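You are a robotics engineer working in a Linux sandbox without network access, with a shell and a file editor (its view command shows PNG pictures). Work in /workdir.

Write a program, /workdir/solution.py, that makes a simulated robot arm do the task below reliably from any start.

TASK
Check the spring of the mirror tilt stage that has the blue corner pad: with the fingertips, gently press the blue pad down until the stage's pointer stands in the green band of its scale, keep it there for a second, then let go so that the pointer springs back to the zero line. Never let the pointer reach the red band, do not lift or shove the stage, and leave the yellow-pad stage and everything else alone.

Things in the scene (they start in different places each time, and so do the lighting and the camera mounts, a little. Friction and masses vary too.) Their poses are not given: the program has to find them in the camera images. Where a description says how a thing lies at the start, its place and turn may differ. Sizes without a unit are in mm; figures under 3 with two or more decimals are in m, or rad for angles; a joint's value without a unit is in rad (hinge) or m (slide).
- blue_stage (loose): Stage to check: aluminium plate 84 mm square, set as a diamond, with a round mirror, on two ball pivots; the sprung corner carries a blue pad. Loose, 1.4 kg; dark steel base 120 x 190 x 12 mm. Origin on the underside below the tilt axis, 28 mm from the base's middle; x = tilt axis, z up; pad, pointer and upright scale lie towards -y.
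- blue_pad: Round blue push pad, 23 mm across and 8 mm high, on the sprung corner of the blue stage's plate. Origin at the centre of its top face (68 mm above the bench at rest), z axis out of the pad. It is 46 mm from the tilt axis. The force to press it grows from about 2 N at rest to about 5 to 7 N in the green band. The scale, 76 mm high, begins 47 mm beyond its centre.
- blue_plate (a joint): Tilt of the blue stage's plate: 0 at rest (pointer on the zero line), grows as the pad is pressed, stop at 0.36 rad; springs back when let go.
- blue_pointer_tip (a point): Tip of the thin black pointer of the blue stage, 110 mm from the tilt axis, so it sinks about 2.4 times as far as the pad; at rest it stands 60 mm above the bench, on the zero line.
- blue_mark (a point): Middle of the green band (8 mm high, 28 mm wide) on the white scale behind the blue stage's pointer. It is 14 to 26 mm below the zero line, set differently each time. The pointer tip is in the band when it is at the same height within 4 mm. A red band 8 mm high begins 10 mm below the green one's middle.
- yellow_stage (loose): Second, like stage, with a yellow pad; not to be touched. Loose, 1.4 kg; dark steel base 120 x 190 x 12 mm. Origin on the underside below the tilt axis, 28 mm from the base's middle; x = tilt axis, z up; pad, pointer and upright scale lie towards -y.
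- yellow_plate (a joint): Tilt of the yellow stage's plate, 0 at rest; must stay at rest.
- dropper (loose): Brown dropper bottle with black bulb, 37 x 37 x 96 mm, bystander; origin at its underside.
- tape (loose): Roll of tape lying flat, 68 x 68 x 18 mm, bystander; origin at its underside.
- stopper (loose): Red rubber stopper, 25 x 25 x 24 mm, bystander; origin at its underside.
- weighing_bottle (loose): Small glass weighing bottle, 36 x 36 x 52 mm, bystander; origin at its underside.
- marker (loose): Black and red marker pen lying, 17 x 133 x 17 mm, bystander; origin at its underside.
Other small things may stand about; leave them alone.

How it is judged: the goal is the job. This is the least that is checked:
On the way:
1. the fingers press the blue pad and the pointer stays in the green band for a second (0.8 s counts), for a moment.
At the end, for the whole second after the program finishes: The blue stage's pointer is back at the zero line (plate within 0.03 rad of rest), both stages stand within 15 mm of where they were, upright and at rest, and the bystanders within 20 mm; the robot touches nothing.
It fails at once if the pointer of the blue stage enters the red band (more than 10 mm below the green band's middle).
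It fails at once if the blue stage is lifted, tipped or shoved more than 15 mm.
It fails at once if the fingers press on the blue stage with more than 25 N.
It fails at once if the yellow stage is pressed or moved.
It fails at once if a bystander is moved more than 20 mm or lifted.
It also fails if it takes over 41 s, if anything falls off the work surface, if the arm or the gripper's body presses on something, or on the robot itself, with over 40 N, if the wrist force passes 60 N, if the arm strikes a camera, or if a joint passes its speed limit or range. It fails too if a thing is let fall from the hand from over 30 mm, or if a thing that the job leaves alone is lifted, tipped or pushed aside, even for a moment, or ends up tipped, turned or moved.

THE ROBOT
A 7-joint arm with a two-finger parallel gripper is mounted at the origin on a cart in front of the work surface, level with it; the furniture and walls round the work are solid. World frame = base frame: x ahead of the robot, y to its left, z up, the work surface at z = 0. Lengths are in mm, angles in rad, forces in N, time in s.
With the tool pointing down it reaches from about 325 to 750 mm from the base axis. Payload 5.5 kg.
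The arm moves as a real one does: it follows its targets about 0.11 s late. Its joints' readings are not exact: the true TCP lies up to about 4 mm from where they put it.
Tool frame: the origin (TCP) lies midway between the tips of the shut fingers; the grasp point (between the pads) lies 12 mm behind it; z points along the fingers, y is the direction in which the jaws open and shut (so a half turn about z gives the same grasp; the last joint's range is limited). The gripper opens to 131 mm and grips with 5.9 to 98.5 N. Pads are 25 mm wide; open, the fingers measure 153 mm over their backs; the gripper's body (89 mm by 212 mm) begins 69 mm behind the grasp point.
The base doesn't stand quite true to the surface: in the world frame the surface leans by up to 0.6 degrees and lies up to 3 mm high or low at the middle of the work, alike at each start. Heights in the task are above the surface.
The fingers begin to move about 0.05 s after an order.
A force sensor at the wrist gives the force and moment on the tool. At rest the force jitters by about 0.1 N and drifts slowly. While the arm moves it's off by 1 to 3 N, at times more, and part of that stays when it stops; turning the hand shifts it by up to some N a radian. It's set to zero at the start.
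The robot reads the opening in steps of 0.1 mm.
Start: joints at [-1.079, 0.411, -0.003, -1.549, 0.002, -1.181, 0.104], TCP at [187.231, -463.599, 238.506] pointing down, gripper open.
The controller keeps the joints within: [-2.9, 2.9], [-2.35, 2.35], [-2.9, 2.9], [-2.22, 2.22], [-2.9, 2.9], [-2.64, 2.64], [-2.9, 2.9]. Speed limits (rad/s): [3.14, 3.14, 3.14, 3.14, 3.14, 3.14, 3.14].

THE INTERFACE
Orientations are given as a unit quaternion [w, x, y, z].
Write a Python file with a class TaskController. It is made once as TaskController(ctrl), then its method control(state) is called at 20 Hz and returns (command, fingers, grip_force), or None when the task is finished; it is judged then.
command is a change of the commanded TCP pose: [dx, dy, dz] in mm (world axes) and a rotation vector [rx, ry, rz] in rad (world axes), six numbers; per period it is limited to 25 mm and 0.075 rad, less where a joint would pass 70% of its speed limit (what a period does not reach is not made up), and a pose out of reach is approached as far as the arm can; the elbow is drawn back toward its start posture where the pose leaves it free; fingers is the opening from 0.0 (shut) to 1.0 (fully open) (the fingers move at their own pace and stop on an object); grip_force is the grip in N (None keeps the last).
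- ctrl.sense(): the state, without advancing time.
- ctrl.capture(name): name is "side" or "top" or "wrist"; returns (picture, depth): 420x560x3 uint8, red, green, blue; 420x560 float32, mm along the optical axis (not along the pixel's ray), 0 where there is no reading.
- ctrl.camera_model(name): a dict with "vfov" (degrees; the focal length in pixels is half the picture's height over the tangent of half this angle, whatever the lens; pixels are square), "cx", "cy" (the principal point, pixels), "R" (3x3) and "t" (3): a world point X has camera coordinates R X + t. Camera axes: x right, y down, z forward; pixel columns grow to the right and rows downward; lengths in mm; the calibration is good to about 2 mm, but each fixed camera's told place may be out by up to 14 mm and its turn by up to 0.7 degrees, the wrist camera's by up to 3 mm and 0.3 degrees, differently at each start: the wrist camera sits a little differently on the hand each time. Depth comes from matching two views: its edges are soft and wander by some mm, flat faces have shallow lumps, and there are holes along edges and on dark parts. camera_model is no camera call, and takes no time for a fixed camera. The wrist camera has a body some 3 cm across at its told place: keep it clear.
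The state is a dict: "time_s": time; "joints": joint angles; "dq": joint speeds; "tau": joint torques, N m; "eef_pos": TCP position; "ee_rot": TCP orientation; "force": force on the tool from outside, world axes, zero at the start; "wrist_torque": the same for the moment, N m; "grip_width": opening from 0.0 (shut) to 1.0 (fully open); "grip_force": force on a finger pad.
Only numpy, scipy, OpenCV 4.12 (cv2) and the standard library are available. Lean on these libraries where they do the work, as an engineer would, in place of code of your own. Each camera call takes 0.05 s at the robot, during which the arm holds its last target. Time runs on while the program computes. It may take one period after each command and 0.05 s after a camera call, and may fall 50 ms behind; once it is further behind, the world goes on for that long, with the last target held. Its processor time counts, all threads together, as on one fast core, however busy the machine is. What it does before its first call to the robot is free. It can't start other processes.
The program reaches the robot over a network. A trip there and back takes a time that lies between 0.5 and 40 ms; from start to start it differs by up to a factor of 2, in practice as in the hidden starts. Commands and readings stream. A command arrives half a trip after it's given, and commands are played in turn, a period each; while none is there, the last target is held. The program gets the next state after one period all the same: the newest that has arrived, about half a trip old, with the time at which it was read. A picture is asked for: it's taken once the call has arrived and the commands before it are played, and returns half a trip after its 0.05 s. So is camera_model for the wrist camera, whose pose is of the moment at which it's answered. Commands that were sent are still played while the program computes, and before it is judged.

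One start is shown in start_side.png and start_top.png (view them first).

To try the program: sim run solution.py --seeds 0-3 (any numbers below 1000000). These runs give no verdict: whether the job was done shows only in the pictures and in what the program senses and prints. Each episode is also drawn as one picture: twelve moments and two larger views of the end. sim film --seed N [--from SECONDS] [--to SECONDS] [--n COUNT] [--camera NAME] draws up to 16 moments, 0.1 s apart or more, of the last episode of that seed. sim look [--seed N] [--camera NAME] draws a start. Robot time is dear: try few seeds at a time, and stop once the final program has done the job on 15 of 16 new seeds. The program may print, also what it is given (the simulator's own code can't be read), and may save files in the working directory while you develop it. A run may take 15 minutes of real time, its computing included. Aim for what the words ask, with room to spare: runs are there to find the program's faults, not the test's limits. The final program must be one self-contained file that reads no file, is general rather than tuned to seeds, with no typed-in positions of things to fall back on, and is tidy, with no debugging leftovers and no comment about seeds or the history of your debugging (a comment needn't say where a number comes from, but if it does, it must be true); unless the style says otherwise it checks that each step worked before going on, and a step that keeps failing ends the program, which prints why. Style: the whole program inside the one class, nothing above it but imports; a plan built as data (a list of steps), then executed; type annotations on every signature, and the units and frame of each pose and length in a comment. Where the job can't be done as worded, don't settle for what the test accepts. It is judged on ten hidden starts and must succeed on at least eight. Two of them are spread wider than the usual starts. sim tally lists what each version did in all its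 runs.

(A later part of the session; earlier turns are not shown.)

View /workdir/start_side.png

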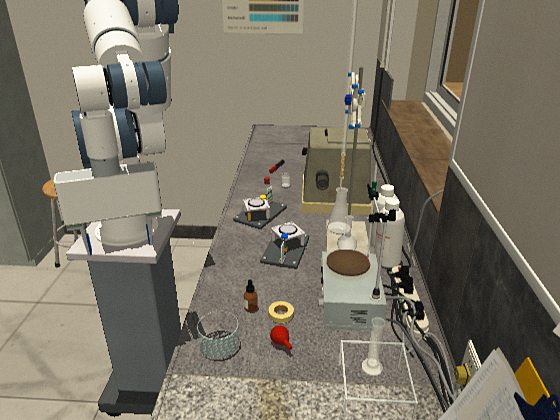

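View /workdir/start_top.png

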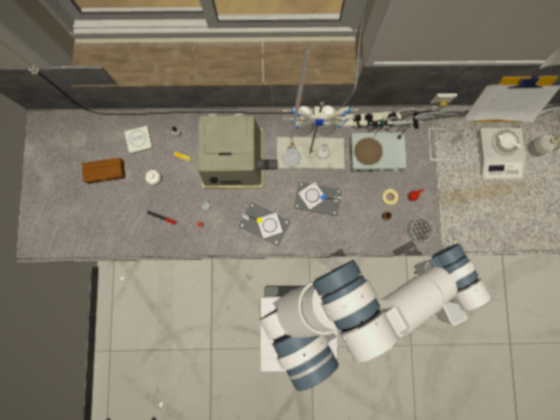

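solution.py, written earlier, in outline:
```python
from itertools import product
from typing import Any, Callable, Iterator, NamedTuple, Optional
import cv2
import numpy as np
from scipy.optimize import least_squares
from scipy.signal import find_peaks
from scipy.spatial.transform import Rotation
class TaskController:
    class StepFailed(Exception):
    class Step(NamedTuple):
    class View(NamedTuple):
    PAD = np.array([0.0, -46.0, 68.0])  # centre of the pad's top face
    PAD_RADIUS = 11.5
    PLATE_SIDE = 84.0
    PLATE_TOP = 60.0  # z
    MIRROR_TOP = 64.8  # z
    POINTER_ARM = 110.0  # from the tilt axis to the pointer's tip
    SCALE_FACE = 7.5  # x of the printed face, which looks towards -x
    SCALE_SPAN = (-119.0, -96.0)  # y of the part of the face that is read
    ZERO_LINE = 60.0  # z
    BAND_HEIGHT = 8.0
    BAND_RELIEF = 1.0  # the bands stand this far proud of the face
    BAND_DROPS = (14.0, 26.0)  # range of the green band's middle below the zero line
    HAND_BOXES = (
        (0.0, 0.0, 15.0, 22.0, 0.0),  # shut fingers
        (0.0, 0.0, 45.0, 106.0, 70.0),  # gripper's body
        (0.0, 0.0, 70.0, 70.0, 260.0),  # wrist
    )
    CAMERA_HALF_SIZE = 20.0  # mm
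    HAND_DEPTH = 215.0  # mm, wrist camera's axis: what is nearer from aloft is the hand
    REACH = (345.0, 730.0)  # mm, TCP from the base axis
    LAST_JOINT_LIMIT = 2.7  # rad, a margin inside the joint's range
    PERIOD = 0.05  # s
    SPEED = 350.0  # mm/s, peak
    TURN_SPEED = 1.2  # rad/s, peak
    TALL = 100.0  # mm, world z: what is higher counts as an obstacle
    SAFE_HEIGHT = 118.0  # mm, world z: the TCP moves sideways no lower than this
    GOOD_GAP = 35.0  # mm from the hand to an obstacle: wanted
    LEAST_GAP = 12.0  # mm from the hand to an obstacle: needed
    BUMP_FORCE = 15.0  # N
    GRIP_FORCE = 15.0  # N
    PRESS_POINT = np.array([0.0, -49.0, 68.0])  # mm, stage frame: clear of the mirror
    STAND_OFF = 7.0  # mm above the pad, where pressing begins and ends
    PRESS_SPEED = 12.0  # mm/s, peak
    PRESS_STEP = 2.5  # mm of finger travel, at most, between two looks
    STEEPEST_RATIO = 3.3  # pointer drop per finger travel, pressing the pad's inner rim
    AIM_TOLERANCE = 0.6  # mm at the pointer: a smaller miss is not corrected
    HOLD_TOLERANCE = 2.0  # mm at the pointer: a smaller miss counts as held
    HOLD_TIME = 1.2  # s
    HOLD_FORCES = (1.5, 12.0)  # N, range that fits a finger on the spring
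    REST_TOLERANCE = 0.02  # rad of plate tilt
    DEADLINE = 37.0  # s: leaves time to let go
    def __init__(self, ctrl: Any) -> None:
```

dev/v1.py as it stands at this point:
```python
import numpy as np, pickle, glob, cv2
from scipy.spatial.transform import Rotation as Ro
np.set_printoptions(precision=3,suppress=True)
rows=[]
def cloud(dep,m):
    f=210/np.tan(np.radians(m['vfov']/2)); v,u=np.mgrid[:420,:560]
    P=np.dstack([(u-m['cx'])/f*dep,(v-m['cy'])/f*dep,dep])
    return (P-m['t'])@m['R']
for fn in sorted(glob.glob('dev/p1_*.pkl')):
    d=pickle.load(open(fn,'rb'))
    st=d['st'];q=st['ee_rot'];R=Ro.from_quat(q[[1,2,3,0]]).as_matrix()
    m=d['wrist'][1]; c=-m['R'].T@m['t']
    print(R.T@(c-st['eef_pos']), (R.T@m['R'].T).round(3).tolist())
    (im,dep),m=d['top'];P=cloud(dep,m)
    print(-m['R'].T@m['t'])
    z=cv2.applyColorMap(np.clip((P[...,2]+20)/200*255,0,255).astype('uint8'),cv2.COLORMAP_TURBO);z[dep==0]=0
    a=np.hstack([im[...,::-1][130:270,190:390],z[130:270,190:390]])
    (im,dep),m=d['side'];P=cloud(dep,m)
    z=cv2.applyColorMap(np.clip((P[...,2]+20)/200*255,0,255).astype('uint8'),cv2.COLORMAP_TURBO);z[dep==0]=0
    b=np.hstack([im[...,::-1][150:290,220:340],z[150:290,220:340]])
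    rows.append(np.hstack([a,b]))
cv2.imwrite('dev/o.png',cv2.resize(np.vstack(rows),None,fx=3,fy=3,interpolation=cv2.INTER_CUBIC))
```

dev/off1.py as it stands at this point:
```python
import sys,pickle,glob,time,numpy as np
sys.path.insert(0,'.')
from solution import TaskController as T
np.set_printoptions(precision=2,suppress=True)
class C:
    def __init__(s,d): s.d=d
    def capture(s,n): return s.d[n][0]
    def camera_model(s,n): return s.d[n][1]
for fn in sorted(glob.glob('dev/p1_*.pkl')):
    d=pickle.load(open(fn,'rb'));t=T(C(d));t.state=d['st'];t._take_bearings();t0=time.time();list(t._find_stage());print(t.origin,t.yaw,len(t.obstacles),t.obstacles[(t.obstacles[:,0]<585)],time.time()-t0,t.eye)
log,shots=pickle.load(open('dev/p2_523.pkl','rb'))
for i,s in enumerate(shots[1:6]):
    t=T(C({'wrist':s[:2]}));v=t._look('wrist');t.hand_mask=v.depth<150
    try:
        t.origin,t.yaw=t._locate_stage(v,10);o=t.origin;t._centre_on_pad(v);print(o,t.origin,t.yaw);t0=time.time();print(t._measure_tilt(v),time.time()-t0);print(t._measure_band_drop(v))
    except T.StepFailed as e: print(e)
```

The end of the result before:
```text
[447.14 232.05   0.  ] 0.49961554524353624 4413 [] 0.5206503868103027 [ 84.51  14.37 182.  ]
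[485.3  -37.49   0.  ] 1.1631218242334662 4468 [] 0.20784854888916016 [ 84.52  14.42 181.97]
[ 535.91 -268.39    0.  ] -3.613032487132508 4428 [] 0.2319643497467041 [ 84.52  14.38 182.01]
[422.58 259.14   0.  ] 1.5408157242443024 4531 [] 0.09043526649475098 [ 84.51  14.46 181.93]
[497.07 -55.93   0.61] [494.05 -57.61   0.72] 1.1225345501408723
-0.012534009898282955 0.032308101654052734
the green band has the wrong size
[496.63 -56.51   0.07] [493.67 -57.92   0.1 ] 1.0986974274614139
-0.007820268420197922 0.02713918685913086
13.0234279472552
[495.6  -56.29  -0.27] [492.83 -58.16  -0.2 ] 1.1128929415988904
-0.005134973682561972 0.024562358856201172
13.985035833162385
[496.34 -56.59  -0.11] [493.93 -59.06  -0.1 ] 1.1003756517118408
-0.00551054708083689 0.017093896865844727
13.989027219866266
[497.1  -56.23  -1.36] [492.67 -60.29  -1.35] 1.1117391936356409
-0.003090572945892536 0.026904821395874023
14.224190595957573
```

```bash
cd /workdir; cat solution.py dev/wrap.py > dev/dev.py; sim run dev/dev.py --seeds 1-3
```

```text
seed 1: ran (23.02 s, 0.68 s of it while the program computed)
  peaks (forces smoothed over 0.04 s; joint_speed as a share of its limit): {'wrist_N': 6.68, 'joint_speed': 0.4}
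  printed:
      [0.1] find the blu pose [ 187.95 -462.42  234.91   -1.19] gap 35 q7 0.10 stage [482.4 -38.2   0. ] 1.055
      [3.6] measure the  pose [512.37  13.77 230.    -2.09] gap 35 q7 2.23 stage [492.9 -57.4   0.6] 1.126
    The green band is 14.4 mm below the zero line.
      [8.2] read the sca pose [ 588.68 -257.14  118.     -2.97] gap 35 q7 2.67 stage [492.9 -57.4   0.6] 1.126
      [12.1] line up over pose [538.84 -79.59  75.23  -2.02] gap 35 q7 2.01 stage [ 4.946e+02 -5.850e+01  2.000e-01] 1.126
    Held the pointer 14.2 mm down with 5.0 N.
      [18.8] press and ho pose [540.29 -80.28  59.17  -2.02] gap 35 q7 1.98 stage [ 4.946e+02 -5.850e+01  2.000e-01] 1.126
    The plate sprang back to 0.001 rad.
      [20.4] let go pose [540.29 -80.28  75.23  -2.02] gap 35 q7 1.98 stage [ 4.946e+02 -5.850e+01  2.000e-01] 1.126
      [21.7] withdraw pose [540.29 -80.28 118.    -2.02] gap 35 q7 1.98 stage [ 4.946e+02 -5.850e+01  2.000e-01] 1.126
    Done.
      reads [14.3, 14.4, 14.4] drops [0.1, -0.0, 0.1, -0.0, 0.7, 6.1, 11.9, 13.3, 14.1, 13.9, 14.2, 13.9, 14.2, 14.2, 0.1]
       /workdir/dev/run/r_494_-58.pkl
seed 2: ran (22.71 s, 0.44 s of it while the program computed)
  peaks (forces smoothed over 0.04 s; joint_speed as a share of its limit): {'wrist_N': 8.04, 'joint_speed': 0.36}
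  printed:
      [0.1] find the blu pose [ 187.97 -462.43  234.92   -1.19] gap 35 q7 0.10 stage [450.3 233.2   0. ] 0.514
      [6.5] measure the  pose [510.34 233.23 230.     3.14] gap 35 q7 -2.47 stage [436.1 229.4  -3.1] 0.362
    The green band is 16.0 mm below the zero line.
      [9.5] read the sca pose [372.05  14.2  118.     2.44] gap 35 q7 -2.33 stage [436.1 229.4  -3.1] 0.362
      [13.3] line up over pose [454.98 180.85  73.18   1.93] gap 35 q7 -1.50 stage [437.6 226.7  -1.8] 0.362
    Held the pointer 15.8 mm down with 6.5 N.
      [18.6] press and ho pose [455.43 179.65  60.31   1.93] gap 35 q7 -1.49 stage [437.6 226.7  -1.8] 0.362
    The plate sprang back to 0.000 rad.
      [20.0] let go pose [455.43 179.65  73.18   1.93] gap 35 q7 -1.49 stage [437.6 226.7  -1.8] 0.362
      [21.4] withdraw pose [455.43 179.65 118.     1.93] gap 35 q7 -1.48 stage [437.6 226.7  -1.8] 0.362
    Done.
      reads [15.9, 16.1, 16.2] drops [-0.1, -0.0, -0.1, 2.2, 8.5, 14.1, 15.5, 15.5, 15.6, 15.5, 15.8, 15.8, 0.0]
       /workdir/dev/run/r_437_226.pkl
seed 3: ran (20.41 s, 0.47 s of it while the program computed)
  peaks (forces smoothed over 0.04 s; joint_speed as a share of its limit): {'wrist_N': 6.97, 'joint_speed': 0.3}
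  printed:
      [0.1] find the blu pose [ 187.96 -462.42  234.92   -1.19] gap 35 q7 0.10 stage [ 536.5 -263.1    0. ] -3.548
      [2.7] measure the  pose [ 484.56 -233.13  230.     -0.52] gap 35 q7 0.24 stage [ 5.419e+02 -2.452e+02 -1.000e-01] -3.411
    The green band is 15.7 mm below the zero line.
      [6.9] read the sca pose [ 6.5996e+02 -2.3460e+02  1.1800e+02  5.2000e-01] gap 29 q7 -0.65 stage [ 5.419e+02 -2.452e+02 -1.000e-01] -3.411
      [9.7] line up over pose [ 5.5392e+02 -1.9674e+02  7.4670e+01 -2.7000e-01] gap 35 q7 0.04 stage [ 5.409e+02 -2.440e+02 -3.000e-01] -3.411
    Held the pointer 15.4 mm down with 5.8 N.
      [16.2] press and ho pose [ 5.5434e+02 -1.9519e+02  5.8620e+01 -2.7000e-01] gap 35 q7 0.06 stage [ 5.409e+02 -2.440e+02 -3.000e-01] -3.411
    The plate sprang back to 0.002 rad.
      [17.8] let go pose [ 5.5434e+02 -1.9519e+02  7.4670e+01 -2.7000e-01] gap 35 q7 0.06 stage [ 5.409e+02 -2.440e+02 -3.000e-01] -3.411
      [19.1] withdraw pose [ 5.5434e+02 -1.9519e+02  1.1800e+02 -2.7000e-01] gap 35 q7 0.06 stage [ 5.409e+02 -2.440e+02 -3.000e-01] -3.411
    Done.
      reads [15.7, 15.7, 15.7] drops [0.1, 0.1, -0.2, -0.3, 1.2, 7.6, 12.9, 14.9, 15.2, 15.1, 15.2, 15.4, 15.5, 15.4, 0.3]
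       /workdir/dev/run/r_540_-243.pkl
seed 1 drawn, picture: /workdir/pics/film_9_1.png
seed 2 drawn, picture: /workdir/pics/film_9_2.png
seed 3 drawn, picture: /workdir/pics/film_9_3.png
3 run
```

```bash
cd /workdir; cat > dev/chk.py <<'E'
# independent check: pointer height from colour only (rectified on the pointer's plane), at rest and in the hold
import sys,pickle,glob,os,numpy as np,cv2
sys.path.insert(0,'.')
from solution import TaskController as T
t=T(None)
def rect(s,x,o=None):
    t.origin,t.yaw=s['origin'],s['yaw']; m=s['model']
    y,z=np.meshgrid(np.arange(-130,-55,.25),np.arange(85,5,-.25))
    W=t._to_world(np.dstack([y*0+x,y,z])); p=t._to_pixels(W@m['R'].T+m['t'],m,420)
    g=cv2.remap(s['pic'],p.astype('f4'),None,cv2.INTER_CUBIC)[...,::-1]
    return np.clip(g*(230/np.percentile(g,98)),0,255).astype('u1').copy()
def line(g,z,c): cv2.line(g,(0,int((85-z)*4)),(30,int((85-z)*4)),c); cv2.line(g,(200,int((85-z)*4)),(230,int((85-z)*4)),c)
rows=[]
fs=sorted(glob.glob('dev/run/*.pkl'),key=os.path.getmtime)[-int(sys.argv[1]):]
for fn in fs:
    d=pickle.load(open(fn,'rb')); S=d['shots']
    rd=[s for s in S if s['tag'].startswith('read')]; pr=[s for s in S if s['tag'].startswith('press')]
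    if not pr: print(fn,'no press'); continue
    a=rect(rd[-1],7.5); line(a,60,(255,0,255)); line(a,60-d['band'],(255,0,255))
    b=rect(pr[0],0); c=rect(pr[-1],0)
    for g in (b,c): line(g,60,(255,0,255)); line(g,60-d['band'],(0,255,255))
    e=cv2.resize(pr[-1]['pic'][140:300,170:370,::-1],(400,320)); cv2.putText(e,os.path.basename(fn)+' %.1f'%d['band'],(5,20),0,.6,(0,255,255),2)
    rows.append(np.hstack([a,b,c,e]))
    L=[l for l in d['log'] if l[0].startswith('press')]
    z=np.array([l[1]['eef_pos'][2] for l in L]);print(fn,'lowest z below hold z %.2f'%(z[-10:].mean()-z.min()),'hold z ptp %.2f'%np.ptp(z[-20:]),'travel below pad %.1f'%(pr[-1]['origin'][2]+68-z[-1]),'band %.1f'%d['band'],'F',L[-1][1]['force'].round(1))
cv2.imwrite('dev/o.png',np.vstack(rows))
E
python3 dev/chk.py 3
```

View /workdir/dev/o.png

View /workdir/pics/film_9_3.png

```text
dev/run/r_540_-243.pkl lowest z below hold z 0.06 hold z ptp 0.30 travel below pad 8.5 band 15.7 F [-0.3  3.3  5.8]
dev/run/r_494_-58.pkl lowest z below hold z 0.02 hold z ptp 0.34 travel below pad 8.4 band 14.4 F [ 2.5 -2.2  5.4]
dev/run/r_437_226.pkl lowest z below hold z 0.05 hold z ptp 0.67 travel below pad 5.4 band 16.0 F [ 1.1 -3.7  6.9]
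```

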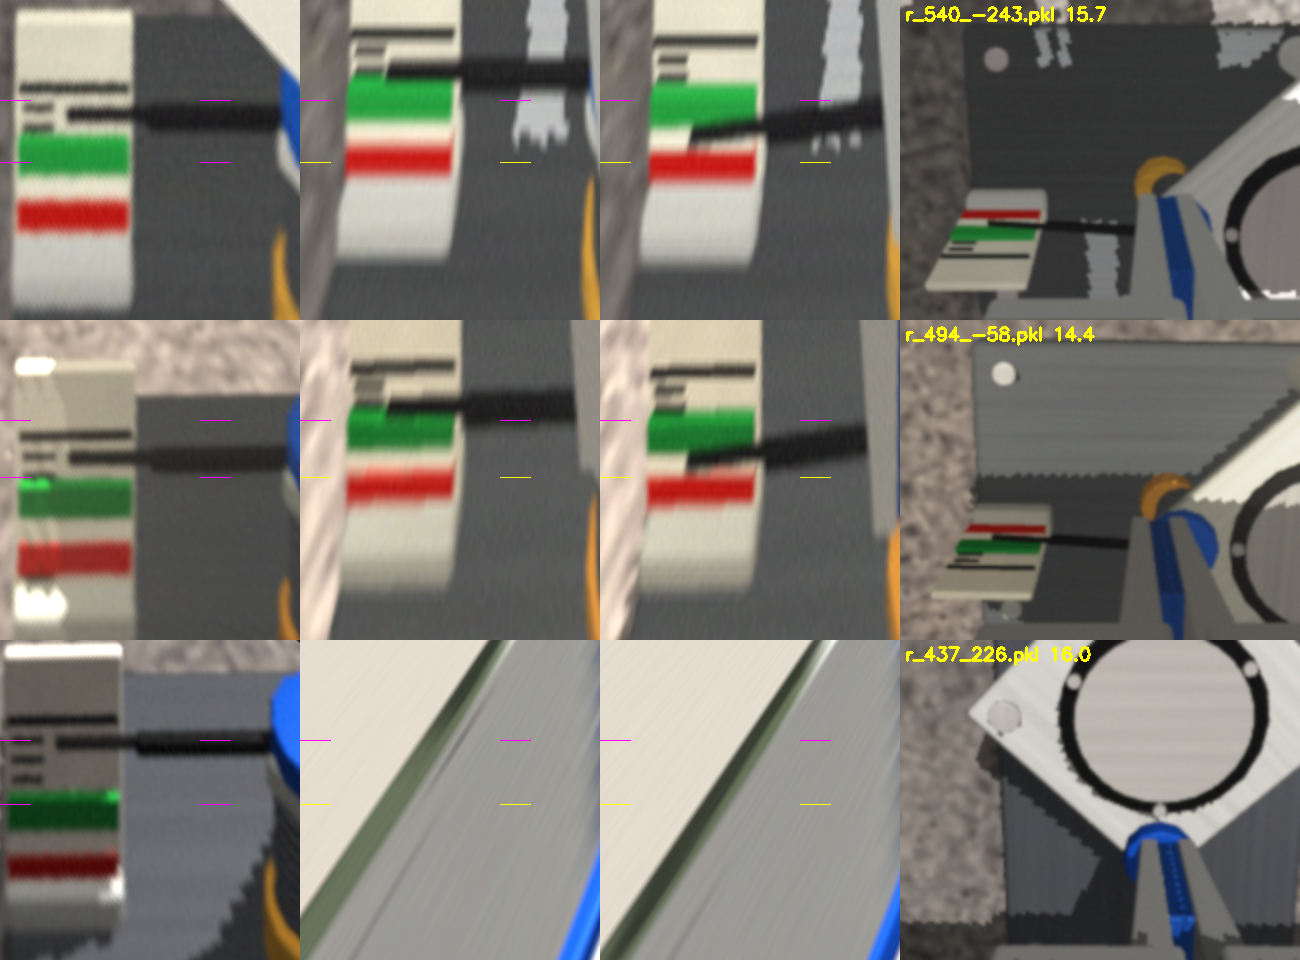

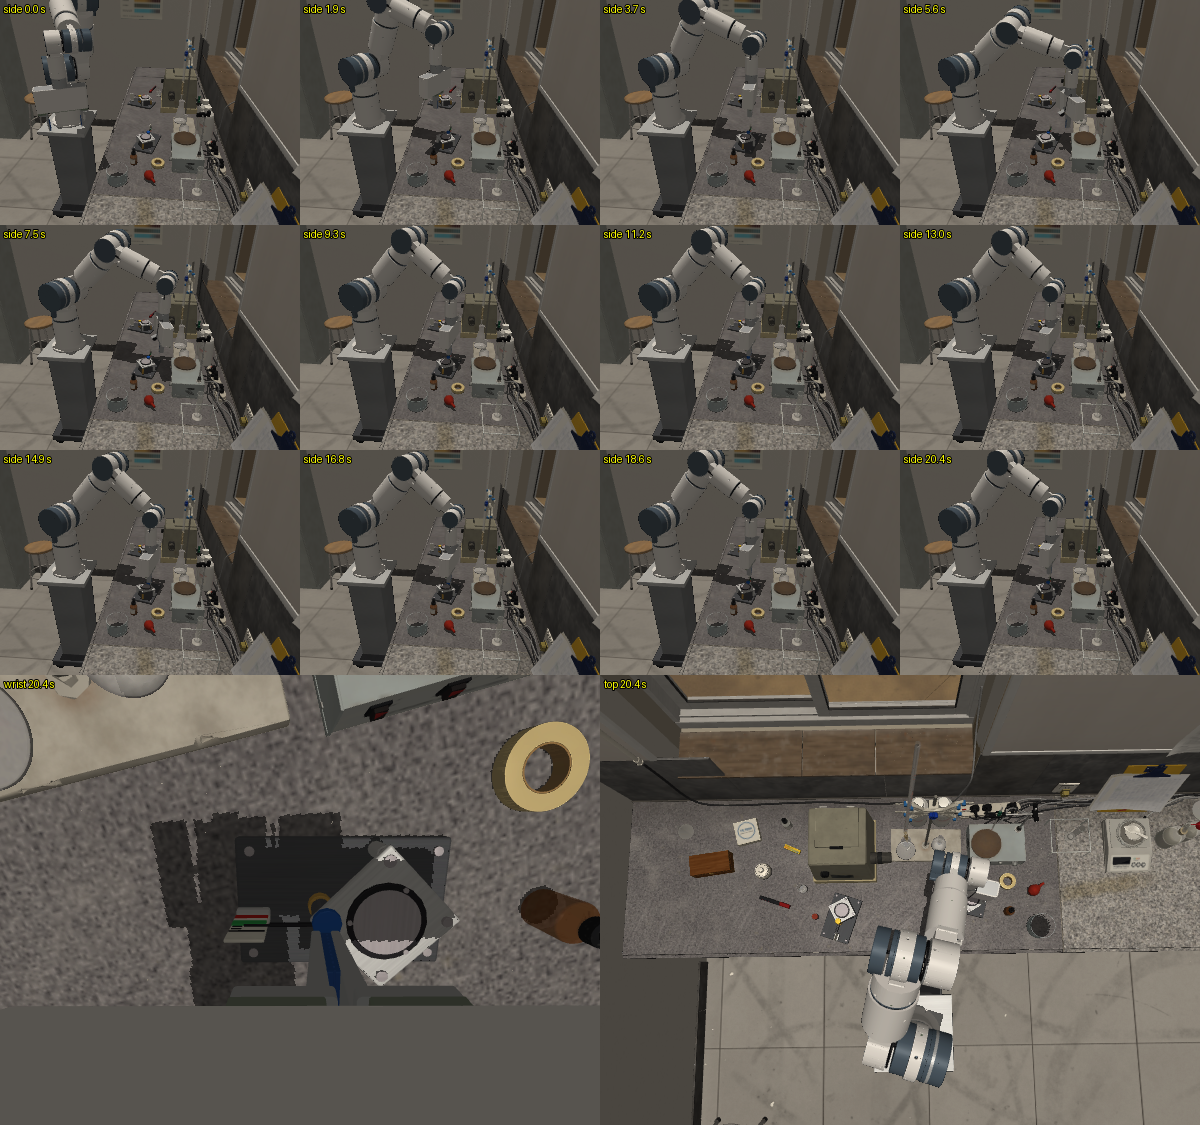

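```bash
cd /workdir; cat > dev/v6.py <<'E'
exec(open('dev/v1.py').read().split('for fn')[0])
sets=[]
for fn in sorted(glob.glob('dev/p1_*.pkl'))[:2]:
    d=pickle.load(open(fn,'rb'))
    sets.append(([cloud(d[n][0][1],d[n][1])[d[n][0][1]>0] for n in('top','side')],d['st']['eef_pos']))
log,shots=pickle.load(open('dev/p2_523.pkl','rb'))
(im,dep),m,st=shots[-1]; sets.append(([cloud(dep,m)[dep>0]],st['eef_pos']))
rows=[]
for Ps,p in sets:
    a=np.arctan2(p[1],p[0]);R=Ro.from_euler('z',a).as_matrix()
    ims=[np.zeros((500,500,3),'u1') for _ in range(3)]
    for P,c in zip(Ps,((0,255,0),(0,160,255))):
        S=(P-p)@R; S=S[(abs(S[:,0])<250)&(abs(S[:,1])<250)&(S[:,2]>-50)&(S[:,2]<700)]
        for q in S:
            cv2.circle(ims[0],(int(q[0]/1.5+250),int(470-q[2]/1.5)),1,c,-1)
            if q[0]>-70: cv2.circle(ims[1],(int(q[1]/1.5+250),int(470-q[2]/1.5)),1,c,-1)
            if q[2]>230: cv2.circle(ims[2],(int(q[0]/1.5+250),int(250-q[1]/1.5)),1,c,-1)
    for k,i in enumerate(ims):
        for v in range(-300,700,100):
            cv2.line(i,(int(v/1.5+250),0),(int(v/1.5+250),500),(90,90,90) if v else (255,255,255));y=int((470 if k<2 else 250)-v/1.5);cv2.line(i,(0,y),(500,y),(90,90,90) if v else (255,255,255))
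    rows.append(np.hstack(ims))
cv2.imwrite('dev/o.png',np.vstack(rows))
E
python3 dev/v6.py
```

View /workdir/dev/o.png

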